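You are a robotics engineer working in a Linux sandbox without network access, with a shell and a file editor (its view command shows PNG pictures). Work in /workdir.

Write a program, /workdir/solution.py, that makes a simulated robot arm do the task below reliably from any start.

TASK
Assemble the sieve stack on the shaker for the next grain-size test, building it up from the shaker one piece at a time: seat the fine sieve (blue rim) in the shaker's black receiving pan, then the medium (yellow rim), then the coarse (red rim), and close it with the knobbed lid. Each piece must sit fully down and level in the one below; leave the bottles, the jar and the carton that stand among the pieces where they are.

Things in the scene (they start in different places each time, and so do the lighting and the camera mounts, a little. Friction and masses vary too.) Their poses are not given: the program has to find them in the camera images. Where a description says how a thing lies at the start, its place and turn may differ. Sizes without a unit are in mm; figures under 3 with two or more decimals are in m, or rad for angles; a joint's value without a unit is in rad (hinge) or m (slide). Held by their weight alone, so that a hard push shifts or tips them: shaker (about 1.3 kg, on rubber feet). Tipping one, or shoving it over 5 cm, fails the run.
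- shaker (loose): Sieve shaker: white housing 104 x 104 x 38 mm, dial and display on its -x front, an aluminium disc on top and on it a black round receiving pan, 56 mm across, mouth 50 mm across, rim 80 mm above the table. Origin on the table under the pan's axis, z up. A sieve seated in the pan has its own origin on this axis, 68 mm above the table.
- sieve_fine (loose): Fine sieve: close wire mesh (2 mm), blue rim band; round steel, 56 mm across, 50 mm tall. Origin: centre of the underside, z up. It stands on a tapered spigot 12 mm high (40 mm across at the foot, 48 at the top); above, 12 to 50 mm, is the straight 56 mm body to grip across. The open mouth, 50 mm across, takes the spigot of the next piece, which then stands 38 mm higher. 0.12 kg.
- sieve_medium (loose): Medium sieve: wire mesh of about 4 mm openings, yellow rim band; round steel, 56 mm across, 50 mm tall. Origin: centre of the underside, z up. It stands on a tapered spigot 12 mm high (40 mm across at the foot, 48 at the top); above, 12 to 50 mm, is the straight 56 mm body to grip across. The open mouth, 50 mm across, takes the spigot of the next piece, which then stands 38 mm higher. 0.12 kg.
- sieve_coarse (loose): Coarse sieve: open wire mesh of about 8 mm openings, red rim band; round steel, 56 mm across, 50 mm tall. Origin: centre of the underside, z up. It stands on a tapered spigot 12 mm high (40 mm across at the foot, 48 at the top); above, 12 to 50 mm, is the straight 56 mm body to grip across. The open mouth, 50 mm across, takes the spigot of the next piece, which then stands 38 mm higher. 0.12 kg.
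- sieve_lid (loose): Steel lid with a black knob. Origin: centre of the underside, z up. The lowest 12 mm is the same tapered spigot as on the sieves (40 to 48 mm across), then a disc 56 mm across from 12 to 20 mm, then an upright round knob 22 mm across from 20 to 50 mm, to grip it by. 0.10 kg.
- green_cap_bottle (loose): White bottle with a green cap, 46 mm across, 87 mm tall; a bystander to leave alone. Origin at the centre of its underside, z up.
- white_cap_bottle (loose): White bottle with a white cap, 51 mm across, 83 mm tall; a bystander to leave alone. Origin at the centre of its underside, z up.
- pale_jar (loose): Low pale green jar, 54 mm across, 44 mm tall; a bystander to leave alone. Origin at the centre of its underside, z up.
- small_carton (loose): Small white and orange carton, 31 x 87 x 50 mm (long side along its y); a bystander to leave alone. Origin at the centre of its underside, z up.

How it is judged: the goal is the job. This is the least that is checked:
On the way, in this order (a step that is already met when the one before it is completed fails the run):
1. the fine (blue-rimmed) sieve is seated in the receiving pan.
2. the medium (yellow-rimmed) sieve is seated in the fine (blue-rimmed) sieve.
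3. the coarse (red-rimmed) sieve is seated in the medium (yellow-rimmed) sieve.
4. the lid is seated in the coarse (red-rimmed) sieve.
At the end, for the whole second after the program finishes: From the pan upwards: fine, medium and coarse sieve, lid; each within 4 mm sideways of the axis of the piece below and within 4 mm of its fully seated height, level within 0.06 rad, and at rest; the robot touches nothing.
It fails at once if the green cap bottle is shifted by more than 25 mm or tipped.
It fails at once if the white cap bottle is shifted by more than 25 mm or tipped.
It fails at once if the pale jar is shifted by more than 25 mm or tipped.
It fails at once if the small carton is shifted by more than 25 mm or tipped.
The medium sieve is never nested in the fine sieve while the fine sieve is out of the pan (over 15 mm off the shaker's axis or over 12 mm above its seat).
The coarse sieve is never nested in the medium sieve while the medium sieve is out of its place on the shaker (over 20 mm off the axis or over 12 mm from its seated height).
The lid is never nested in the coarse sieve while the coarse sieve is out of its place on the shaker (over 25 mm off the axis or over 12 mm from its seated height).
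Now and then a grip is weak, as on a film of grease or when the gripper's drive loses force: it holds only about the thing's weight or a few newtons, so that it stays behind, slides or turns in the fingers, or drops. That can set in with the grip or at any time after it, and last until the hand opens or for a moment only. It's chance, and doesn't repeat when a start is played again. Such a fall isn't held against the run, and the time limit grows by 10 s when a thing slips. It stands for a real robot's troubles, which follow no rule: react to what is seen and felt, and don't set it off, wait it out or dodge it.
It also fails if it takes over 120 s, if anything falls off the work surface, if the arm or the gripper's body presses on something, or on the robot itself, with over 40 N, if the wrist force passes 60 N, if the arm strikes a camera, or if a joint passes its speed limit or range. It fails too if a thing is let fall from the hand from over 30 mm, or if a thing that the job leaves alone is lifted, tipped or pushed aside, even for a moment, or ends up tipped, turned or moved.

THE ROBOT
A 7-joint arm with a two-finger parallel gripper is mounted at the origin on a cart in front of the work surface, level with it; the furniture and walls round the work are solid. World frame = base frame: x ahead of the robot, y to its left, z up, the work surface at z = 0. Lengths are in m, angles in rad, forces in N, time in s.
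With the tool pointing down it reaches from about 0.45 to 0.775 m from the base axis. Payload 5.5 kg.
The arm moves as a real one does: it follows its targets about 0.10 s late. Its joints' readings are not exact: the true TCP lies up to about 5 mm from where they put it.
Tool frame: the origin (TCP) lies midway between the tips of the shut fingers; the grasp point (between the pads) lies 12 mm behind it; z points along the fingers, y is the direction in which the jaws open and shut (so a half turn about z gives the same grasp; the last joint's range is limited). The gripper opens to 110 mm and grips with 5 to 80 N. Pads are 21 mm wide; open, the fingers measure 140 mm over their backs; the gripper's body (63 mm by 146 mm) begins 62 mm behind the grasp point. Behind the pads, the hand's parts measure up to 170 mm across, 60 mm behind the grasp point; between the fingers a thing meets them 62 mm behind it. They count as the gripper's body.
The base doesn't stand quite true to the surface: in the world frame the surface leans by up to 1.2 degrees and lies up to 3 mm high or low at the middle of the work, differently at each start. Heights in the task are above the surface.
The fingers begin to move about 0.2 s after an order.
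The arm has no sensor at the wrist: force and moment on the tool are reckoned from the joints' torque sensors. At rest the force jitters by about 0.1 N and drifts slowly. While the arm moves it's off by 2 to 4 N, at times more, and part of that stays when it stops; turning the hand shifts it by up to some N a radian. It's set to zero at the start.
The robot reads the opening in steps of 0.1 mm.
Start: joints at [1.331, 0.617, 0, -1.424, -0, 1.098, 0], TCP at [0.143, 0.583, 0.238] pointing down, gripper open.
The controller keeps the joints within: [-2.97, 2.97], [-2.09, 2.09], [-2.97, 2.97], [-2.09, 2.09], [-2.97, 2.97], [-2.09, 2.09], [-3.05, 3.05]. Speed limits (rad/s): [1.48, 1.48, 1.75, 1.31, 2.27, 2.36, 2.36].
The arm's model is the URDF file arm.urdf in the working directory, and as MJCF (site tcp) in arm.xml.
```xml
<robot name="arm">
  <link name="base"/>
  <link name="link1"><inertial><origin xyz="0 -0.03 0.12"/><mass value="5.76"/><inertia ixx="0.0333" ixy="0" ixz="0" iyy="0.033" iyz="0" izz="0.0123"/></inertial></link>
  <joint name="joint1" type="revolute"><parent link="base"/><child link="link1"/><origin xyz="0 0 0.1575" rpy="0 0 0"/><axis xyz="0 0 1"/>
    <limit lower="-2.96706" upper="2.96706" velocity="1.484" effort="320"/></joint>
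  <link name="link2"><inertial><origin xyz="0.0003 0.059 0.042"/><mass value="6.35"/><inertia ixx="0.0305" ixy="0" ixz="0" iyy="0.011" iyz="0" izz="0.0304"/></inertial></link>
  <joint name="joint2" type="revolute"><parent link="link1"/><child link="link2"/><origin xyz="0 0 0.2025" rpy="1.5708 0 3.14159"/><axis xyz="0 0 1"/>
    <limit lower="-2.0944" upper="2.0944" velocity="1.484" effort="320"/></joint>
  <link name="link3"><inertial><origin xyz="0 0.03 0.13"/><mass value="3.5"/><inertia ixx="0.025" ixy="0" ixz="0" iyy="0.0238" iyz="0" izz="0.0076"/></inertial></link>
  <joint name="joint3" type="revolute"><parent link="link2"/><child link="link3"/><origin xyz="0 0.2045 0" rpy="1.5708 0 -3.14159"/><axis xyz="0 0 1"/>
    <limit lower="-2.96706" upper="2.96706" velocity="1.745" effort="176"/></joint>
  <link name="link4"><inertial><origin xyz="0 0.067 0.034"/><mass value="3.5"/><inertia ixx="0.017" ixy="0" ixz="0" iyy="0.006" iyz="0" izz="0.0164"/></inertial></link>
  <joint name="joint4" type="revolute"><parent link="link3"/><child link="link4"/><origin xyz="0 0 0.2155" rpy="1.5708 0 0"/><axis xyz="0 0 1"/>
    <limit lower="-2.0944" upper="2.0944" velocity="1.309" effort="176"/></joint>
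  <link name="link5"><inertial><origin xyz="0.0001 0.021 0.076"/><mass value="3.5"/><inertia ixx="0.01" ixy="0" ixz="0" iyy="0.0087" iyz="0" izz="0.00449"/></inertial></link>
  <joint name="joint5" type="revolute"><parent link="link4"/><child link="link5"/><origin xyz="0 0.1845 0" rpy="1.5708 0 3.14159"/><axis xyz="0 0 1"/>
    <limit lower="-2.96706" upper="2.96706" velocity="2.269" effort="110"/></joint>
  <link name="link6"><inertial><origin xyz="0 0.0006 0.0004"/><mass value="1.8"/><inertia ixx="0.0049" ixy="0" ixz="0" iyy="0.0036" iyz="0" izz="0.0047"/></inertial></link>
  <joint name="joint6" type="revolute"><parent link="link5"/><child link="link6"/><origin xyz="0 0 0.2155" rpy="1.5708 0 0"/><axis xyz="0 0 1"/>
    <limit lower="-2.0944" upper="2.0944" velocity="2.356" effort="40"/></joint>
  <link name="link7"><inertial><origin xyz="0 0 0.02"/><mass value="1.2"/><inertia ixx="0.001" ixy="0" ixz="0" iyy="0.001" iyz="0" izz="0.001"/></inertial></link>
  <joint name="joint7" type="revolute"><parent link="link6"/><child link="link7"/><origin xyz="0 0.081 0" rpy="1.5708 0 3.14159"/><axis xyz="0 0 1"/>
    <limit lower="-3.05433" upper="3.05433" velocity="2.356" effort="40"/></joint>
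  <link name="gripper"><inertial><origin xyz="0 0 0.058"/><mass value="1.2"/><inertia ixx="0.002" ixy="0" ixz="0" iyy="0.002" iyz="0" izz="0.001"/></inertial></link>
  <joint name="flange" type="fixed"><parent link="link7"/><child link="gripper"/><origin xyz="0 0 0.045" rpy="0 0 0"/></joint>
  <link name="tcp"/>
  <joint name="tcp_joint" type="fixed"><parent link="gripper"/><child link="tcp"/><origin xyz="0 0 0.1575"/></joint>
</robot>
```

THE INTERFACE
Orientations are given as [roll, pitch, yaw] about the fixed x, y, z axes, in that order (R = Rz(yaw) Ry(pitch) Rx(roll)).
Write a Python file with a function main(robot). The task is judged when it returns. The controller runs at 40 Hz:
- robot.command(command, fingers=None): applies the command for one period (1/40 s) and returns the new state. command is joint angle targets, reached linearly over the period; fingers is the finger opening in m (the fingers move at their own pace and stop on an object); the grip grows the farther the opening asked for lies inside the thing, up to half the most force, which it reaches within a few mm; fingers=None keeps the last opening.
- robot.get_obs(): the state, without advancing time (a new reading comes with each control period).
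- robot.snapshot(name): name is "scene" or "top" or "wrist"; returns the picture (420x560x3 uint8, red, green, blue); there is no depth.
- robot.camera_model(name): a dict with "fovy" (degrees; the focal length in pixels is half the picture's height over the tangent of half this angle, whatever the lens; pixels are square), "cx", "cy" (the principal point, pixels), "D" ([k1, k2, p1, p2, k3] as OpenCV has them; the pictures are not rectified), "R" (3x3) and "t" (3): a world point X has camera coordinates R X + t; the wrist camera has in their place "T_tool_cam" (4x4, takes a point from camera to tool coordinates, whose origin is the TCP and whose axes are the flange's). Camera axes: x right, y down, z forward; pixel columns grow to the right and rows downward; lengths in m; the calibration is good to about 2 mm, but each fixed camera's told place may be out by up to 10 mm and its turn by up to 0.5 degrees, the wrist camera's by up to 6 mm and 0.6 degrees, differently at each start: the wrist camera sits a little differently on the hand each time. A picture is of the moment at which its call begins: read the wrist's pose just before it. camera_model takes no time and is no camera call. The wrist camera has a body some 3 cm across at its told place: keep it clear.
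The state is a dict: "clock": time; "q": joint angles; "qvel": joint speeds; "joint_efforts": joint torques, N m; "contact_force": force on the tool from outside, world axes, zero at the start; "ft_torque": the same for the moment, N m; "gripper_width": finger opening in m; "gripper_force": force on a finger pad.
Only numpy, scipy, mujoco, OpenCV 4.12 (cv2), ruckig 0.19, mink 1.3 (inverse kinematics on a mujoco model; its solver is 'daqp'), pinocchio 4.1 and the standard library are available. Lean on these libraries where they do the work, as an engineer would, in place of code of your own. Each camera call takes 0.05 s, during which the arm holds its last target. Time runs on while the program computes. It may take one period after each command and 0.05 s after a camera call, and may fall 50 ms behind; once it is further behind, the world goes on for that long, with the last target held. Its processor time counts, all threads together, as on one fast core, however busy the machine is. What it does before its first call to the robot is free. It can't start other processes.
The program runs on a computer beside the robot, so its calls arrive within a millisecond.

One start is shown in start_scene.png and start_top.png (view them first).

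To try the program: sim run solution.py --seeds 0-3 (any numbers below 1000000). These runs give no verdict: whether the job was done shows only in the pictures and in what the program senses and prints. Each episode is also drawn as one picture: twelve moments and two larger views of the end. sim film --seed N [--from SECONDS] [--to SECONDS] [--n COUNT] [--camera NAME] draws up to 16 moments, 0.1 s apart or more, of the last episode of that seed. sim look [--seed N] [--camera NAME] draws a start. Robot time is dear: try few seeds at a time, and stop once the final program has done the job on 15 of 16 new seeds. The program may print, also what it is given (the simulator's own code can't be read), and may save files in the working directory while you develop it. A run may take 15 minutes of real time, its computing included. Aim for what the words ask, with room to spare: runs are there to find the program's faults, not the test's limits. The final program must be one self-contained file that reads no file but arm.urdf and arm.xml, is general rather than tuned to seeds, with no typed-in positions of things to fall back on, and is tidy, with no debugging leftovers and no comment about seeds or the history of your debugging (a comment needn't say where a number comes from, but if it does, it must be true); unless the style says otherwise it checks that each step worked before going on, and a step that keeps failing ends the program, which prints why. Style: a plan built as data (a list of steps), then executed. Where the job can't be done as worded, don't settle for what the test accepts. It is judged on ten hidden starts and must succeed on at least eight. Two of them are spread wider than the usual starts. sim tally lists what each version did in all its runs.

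View /workdir/start_scene.png

View /workdir/start_top.png

```bash
cd /workdir; ls -la; cat arm.xml; sim --help; nproc
```

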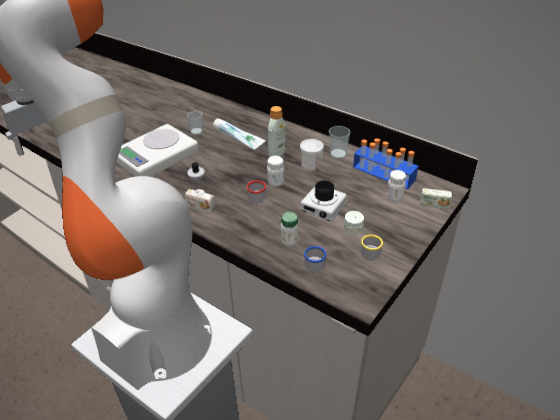

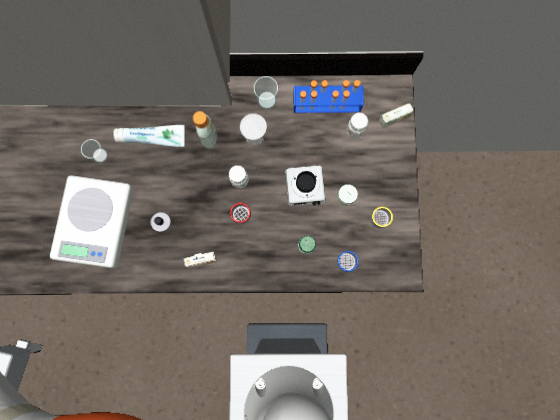

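```text
total 648
drwxr-xr-x  3 agent agent   4096 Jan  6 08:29 .
drwxr-xr-x 23 root  root    4096 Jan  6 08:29 ..
-rw-r--r--  1 agent agent   3287 Jan  1  1970 arm.urdf
-rw-r--r--  1 agent agent   2241 Jan  1  1970 arm.xml
drwxr-xr-x  2 agent agent   4096 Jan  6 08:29 pics
-rw-r--r--  1 agent agent 289999 Jan  1  1970 start_scene.png
-rw-r--r--  1 agent agent 351349 Jan  1  1970 start_top.png
<mujoco model="arm">
  <compiler angle="radian" eulerseq="XYZ"/>
  <worldbody>
    <body name="link1" pos="0 0 0.1575" euler="0 0 0">
      <joint name="joint1" axis="0 0 1" range="-2.96706 2.96706" armature="6.61"/>
      <inertial pos="0 -0.03 0.12" mass="5.76" fullinertia="0.0333 0.033 0.0123 0 0 0"/>
      <body name="link2" pos="0 0 0.2025" euler="1.5708 0 3.14159">
        <joint name="joint2" axis="0 0 1" range="-2.0944 2.0944" armature="6.61"/>
        <inertial pos="0.0003 0.059 0.042" mass="6.35" fullinertia="0.0305 0.011 0.0304 0 0 0"/>
        <body name="link3" pos="0 0.2045 0" euler="1.5708 0 -3.14159">
          <joint name="joint3" axis="0 0 1" range="-2.96706 2.96706" armature="3.13"/>
          <inertial pos="0 0.03 0.13" mass="3.5" fullinertia="0.025 0.0238 0.0076 0 0 0"/>
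          <body name="link4" pos="0 0 0.2155" euler="1.5708 0 0">
            <joint name="joint4" axis="0 0 1" range="-2.0944 2.0944" armature="3.13"/>
            <inertial pos="0 0.067 0.034" mass="3.5" fullinertia="0.017 0.006 0.0164 0 0 0"/>
            <body name="link5" pos="0 0.1845 0" euler="1.5708 0 3.14159">
              <joint name="joint5" axis="0 0 1" range="-2.96706 2.96706" armature="1.76"/>
              <inertial pos="0.0001 0.021 0.076" mass="3.5" fullinertia="0.01 0.0087 0.00449 0 0 0"/>
              <body name="link6" pos="0 0 0.2155" euler="1.5708 0 0">
                <joint name="joint6" axis="0 0 1" range="-2.0944 2.0944" armature="0.514"/>
                <inertial pos="0 0.0006 0.0004" mass="1.8" fullinertia="0.0049 0.0036 0.0047 0 0 0"/>
                <body name="link7" pos="0 0.081 0" euler="1.5708 0 3.14159">
                  <joint name="joint7" axis="0 0 1" range="-3.05433 3.05433" armature="0.504"/>
                  <inertial pos="0 0 0.02" mass="1.2" fullinertia="0.001 0.001 0.001 0 0 0"/>
                  <body name="gripper" pos="0 0 0.045" euler="0 0 0">
                    <inertial pos="0 0 0.058" mass="1.2" diaginertia="0.002 0.002 0.001"/>
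                    <site name="tcp" pos="0 0 0.1575"/>
                  </body>
                </body>
              </body>
            </body>
          </body>
        </body>
      </body>
    </body>
  </worldbody>
</mujoco>usage: sim [-h] {run,look,film,tally} ...

positional arguments:
  {run,look,film,tally}

options:
  -h, --help            show this help message and exit
4
```

```bash
cd /workdir; sim run --help; sim look --help; sim film --help; sim tally --help; ls pics; for s in 1 2 3; do sim look --seed $s --camera top; done; sim look --seed 1 --camera wrist; sim look --seed 1; python3 -V; python3 -c "import matplotlib; print('mpl')"
```

```text
usage: sim run [-h] [--seeds SEEDS] [--film] program

positional arguments:
  program

options:
  -h, --help     show this help message and exit
  --seeds SEEDS
  --film
usage: sim look [-h] [--seed SEED] [--camera CAMERA]

options:
  -h, --help       show this help message and exit
  --seed SEED
  --camera CAMERA
usage: sim film [-h] [--seed SEED] [--from START] [--to STOP] [--n N]
                [--camera CAMERA]

options:
  -h, --help       show this help message and exit
  --seed SEED
  --from START
  --to STOP
  --n N
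  --camera CAMERA
usage: sim tally [-h] [program]

positional arguments:
  program

options:
  -h, --help  show this help message and exit
picture: /workdir/pics/look_1.png
picture: /workdir/pics/look_2.png
picture: /workdir/pics/look_3.png
picture: /workdir/pics/look_4.png
picture: /workdir/pics/look_5.png
Python 3.13.15
Traceback (most recent call last):
  File "<string>", line 1, in <module>
    import matplotlib; print('mpl')
    ^^^^^^^^^^^^^^^^^
ModuleNotFoundError: No module named 'matplotlib'
```

View /workdir/pics/look_1.png

View /workdir/pics/look_2.png

View /workdir/pics/look_3.png

View /workdir/pics/look_4.png

View /workdir/pics/look_5.png

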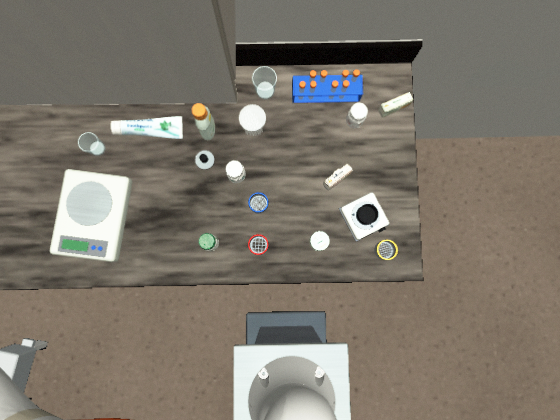

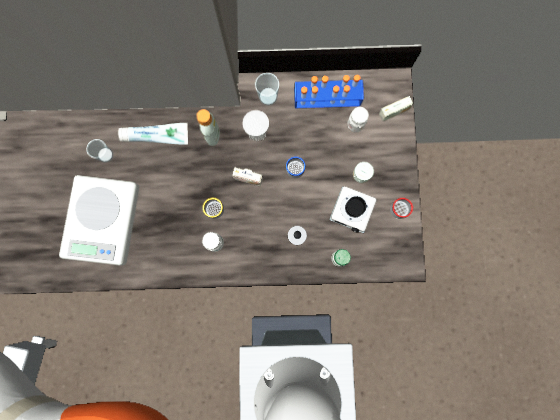

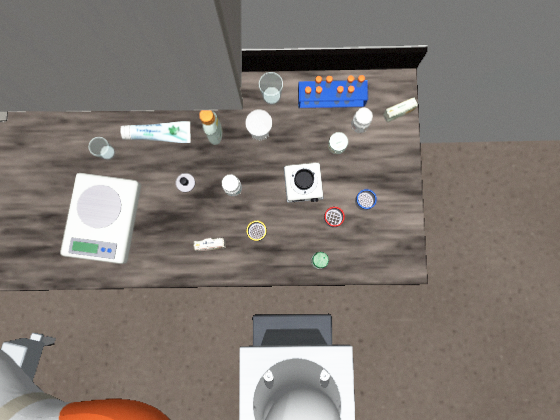

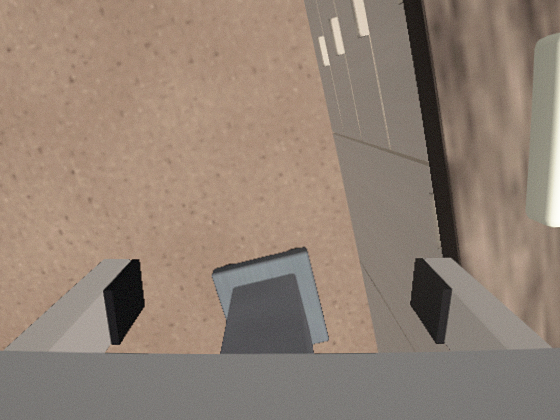

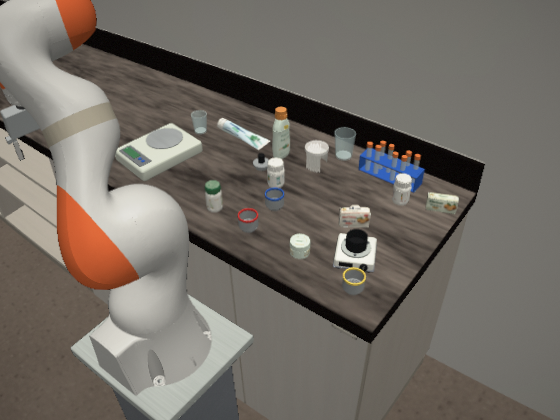

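```bash
mkdir -p /workdir/dev/data; cd /workdir; cat > dev/probe0.py <<'E'
import numpy as np, pickle, time, os
def main(robot):
    d={}
    for n in ("scene","top","wrist"):
        d[n+"_m"]=robot.camera_model(n); d[n]=robot.snapshot(n)
        print(n,d[n+"_m"])
    print(robot.get_obs())
    k=len(os.listdir("/workdir/dev/data"))
    pickle.dump(d,open(f"/workdir/dev/data/p0_{k}.pkl","wb"))
E
sim run dev/probe0.py --seeds 0-1; ls dev/data
```

```text
seed 0: ran (1.45 s)
  peaks (forces smoothed over 0.04 s; joint_speed as a share of its limit): {'wrist_N': 0.03, 'joint_speed': 0.0}
  printed:
    scene {'fovy': 41.54399043093941, 'cx': 287.6266612008677, 'cy': 202.96578412666616, 'D': array([-0.20829967,  0.        ,  0.        ,  0.        ,  0.        ]), 'R': array([[ 0.58272782, -0.811751  , -0.0385823 ],
           [-0.53586194, -0.34811686, -0.76919869],
           [ 0.61096666,  0.46890827, -0.63784385]]), 't': array([-0.29041068,  0.31008971,  1.27618809])}
    top {'fovy': 48.6649219422926, 'cx': 281.49859731339444, 'cy': 213.38090643794146, 'D': array([0.04873289, 0.        , 0.        , 0.        , 0.        ]), 'R': array([[-2.15565897e-04, -9.99956489e-01, -9.32598428e-03],
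           [-9.89832868e-01,  1.53984810e-03, -1.42227013e-01],
           [ 1.42235185e-01,  9.20050647e-03, -9.89790131e-01]]), 't': array([0.04198711, 0.54536672, 1.27720024])}
    wrist {'fovy': 58.96096633360211, 'cx': 276.92594106755257, 'cy': 206.05266325730233, 'D': array([-0.05204016,  0.        ,  0.        ,  0.        ,  0.        ]), 'T_tool_cam': array([[ 6.80554930e-04,  9.64772170e-01,  2.63085911e-01,
            -6.81669347e-02],
           [-9.99999738e-01,  7.21940602e-04, -6.06396980e-05,
             4.58473398e-03],
           [-2.48435894e-04, -2.63085801e-01,  9.64772408e-01,
            -1.37254737e-01],
           [ 0.00000000e+00,  0.00000000e+00,  0.00000000e+00,
             1.00000000e+00]])}
    {'clock': 0.15, 'q': array([ 1.33101136e+00,  6.17301712e-01, -1.29886968e-06, -1.42439135e+00,
           -1.05275629e-05,  1.09829859e+00,  2.40480874e-06]), 'qvel': array([-8.31189130e-04,  1.47400430e-04, -5.06354871e-04, -4.32913695e-04,
           -5.68414140e-05, -7.05854437e-04, -6.65351399e-04]), 'joint_efforts': array([-1.91047351e-01, -6.04399141e+01, -6.15861016e-01,  2.45810386e+01,
           -6.04462195e-01, -4.65517612e-02,  1.62461591e-02]), 'contact_force': array([-0.00898669,  0.01928299, -0.02203176]), 'ft_torque': array([ 0.01005962,  0.00391609, -0.00111974]), 'gripper_force': 0.0, 'gripper_width': 0.11051899999999999}
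seed 1: ran (1.45 s)
  peaks (forces smoothed over 0.04 s; joint_speed as a share of its limit): {'wrist_N': 0.04, 'joint_speed': 0.0}
  printed:
    scene {'fovy': 41.54399043093941, 'cx': 287.6266612008677, 'cy': 202.96578412666616, 'D': array([-0.20829967,  0.        ,  0.        ,  0.        ,  0.        ]), 'R': array([[ 0.59644357, -0.80253763, -0.0137268 ],
           [-0.52573473, -0.37768755, -0.76220411],
           [ 0.60651303,  0.46182839, -0.64719122]]), 't': array([-0.29814072,  0.33209593,  1.25593463])}
    top {'fovy': 48.6649219422926, 'cx': 281.49859731339444, 'cy': 213.38090643794146, 'D': array([0.04873289, 0.        , 0.        , 0.        , 0.        ]), 'R': array([[-0.01899843, -0.99981441,  0.003194  ],
           [-0.99459406,  0.01857286, -0.10216506],
           [ 0.10208678, -0.00511771, -0.99476233]]), 't': array([0.03946146, 0.50821574, 1.28922677])}
    wrist {'fovy': 58.96096633360211, 'cx': 276.92594106755257, 'cy': 206.05266325730233, 'D': array([-0.05204016,  0.        ,  0.        ,  0.        ,  0.        ]), 'T_tool_cam': array([[ 6.80554930e-04,  9.64772170e-01,  2.63085911e-01,
            -6.81671474e-02],
           [-9.99999738e-01,  7.21940602e-04, -6.06396980e-05,
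             4.58607230e-03],
           [-2.48435894e-04, -2.63085801e-01,  9.64772408e-01,
            -1.37259659e-01],
           [ 0.00000000e+00,  0.00000000e+00,  0.00000000e+00,
             1.00000000e+00]])}
    {'clock': 0.15, 'q': array([ 1.33099290e+00,  6.17284360e-01,  1.91353428e-06, -1.42440094e+00,
           -4.27989154e-06,  1.09830568e+00,  1.07088576e-07]), 'qvel': array([ 2.61454878e-04, -1.55189393e-03, -2.72885173e-04,  8.57074838e-06,
            5.46571971e-04,  7.78193343e-04,  4.39310075e-04]), 'joint_efforts': array([-9.51539054e-01, -5.99128196e+01, -1.06590219e+00,  2.48228319e+01,
           -7.38168383e-01,  2.81423102e-02,  4.95301151e-02]), 'contact_force': array([ 0.03152171, -0.01747442, -0.00392981]), 'ft_torque': array([-0.0042287 , -0.00110048, -0.00744617]), 'gripper_force': 0.0, 'gripper_width': 0.11051899999999999}
2 run
p0_0.pkl
p0_1.pkl
```

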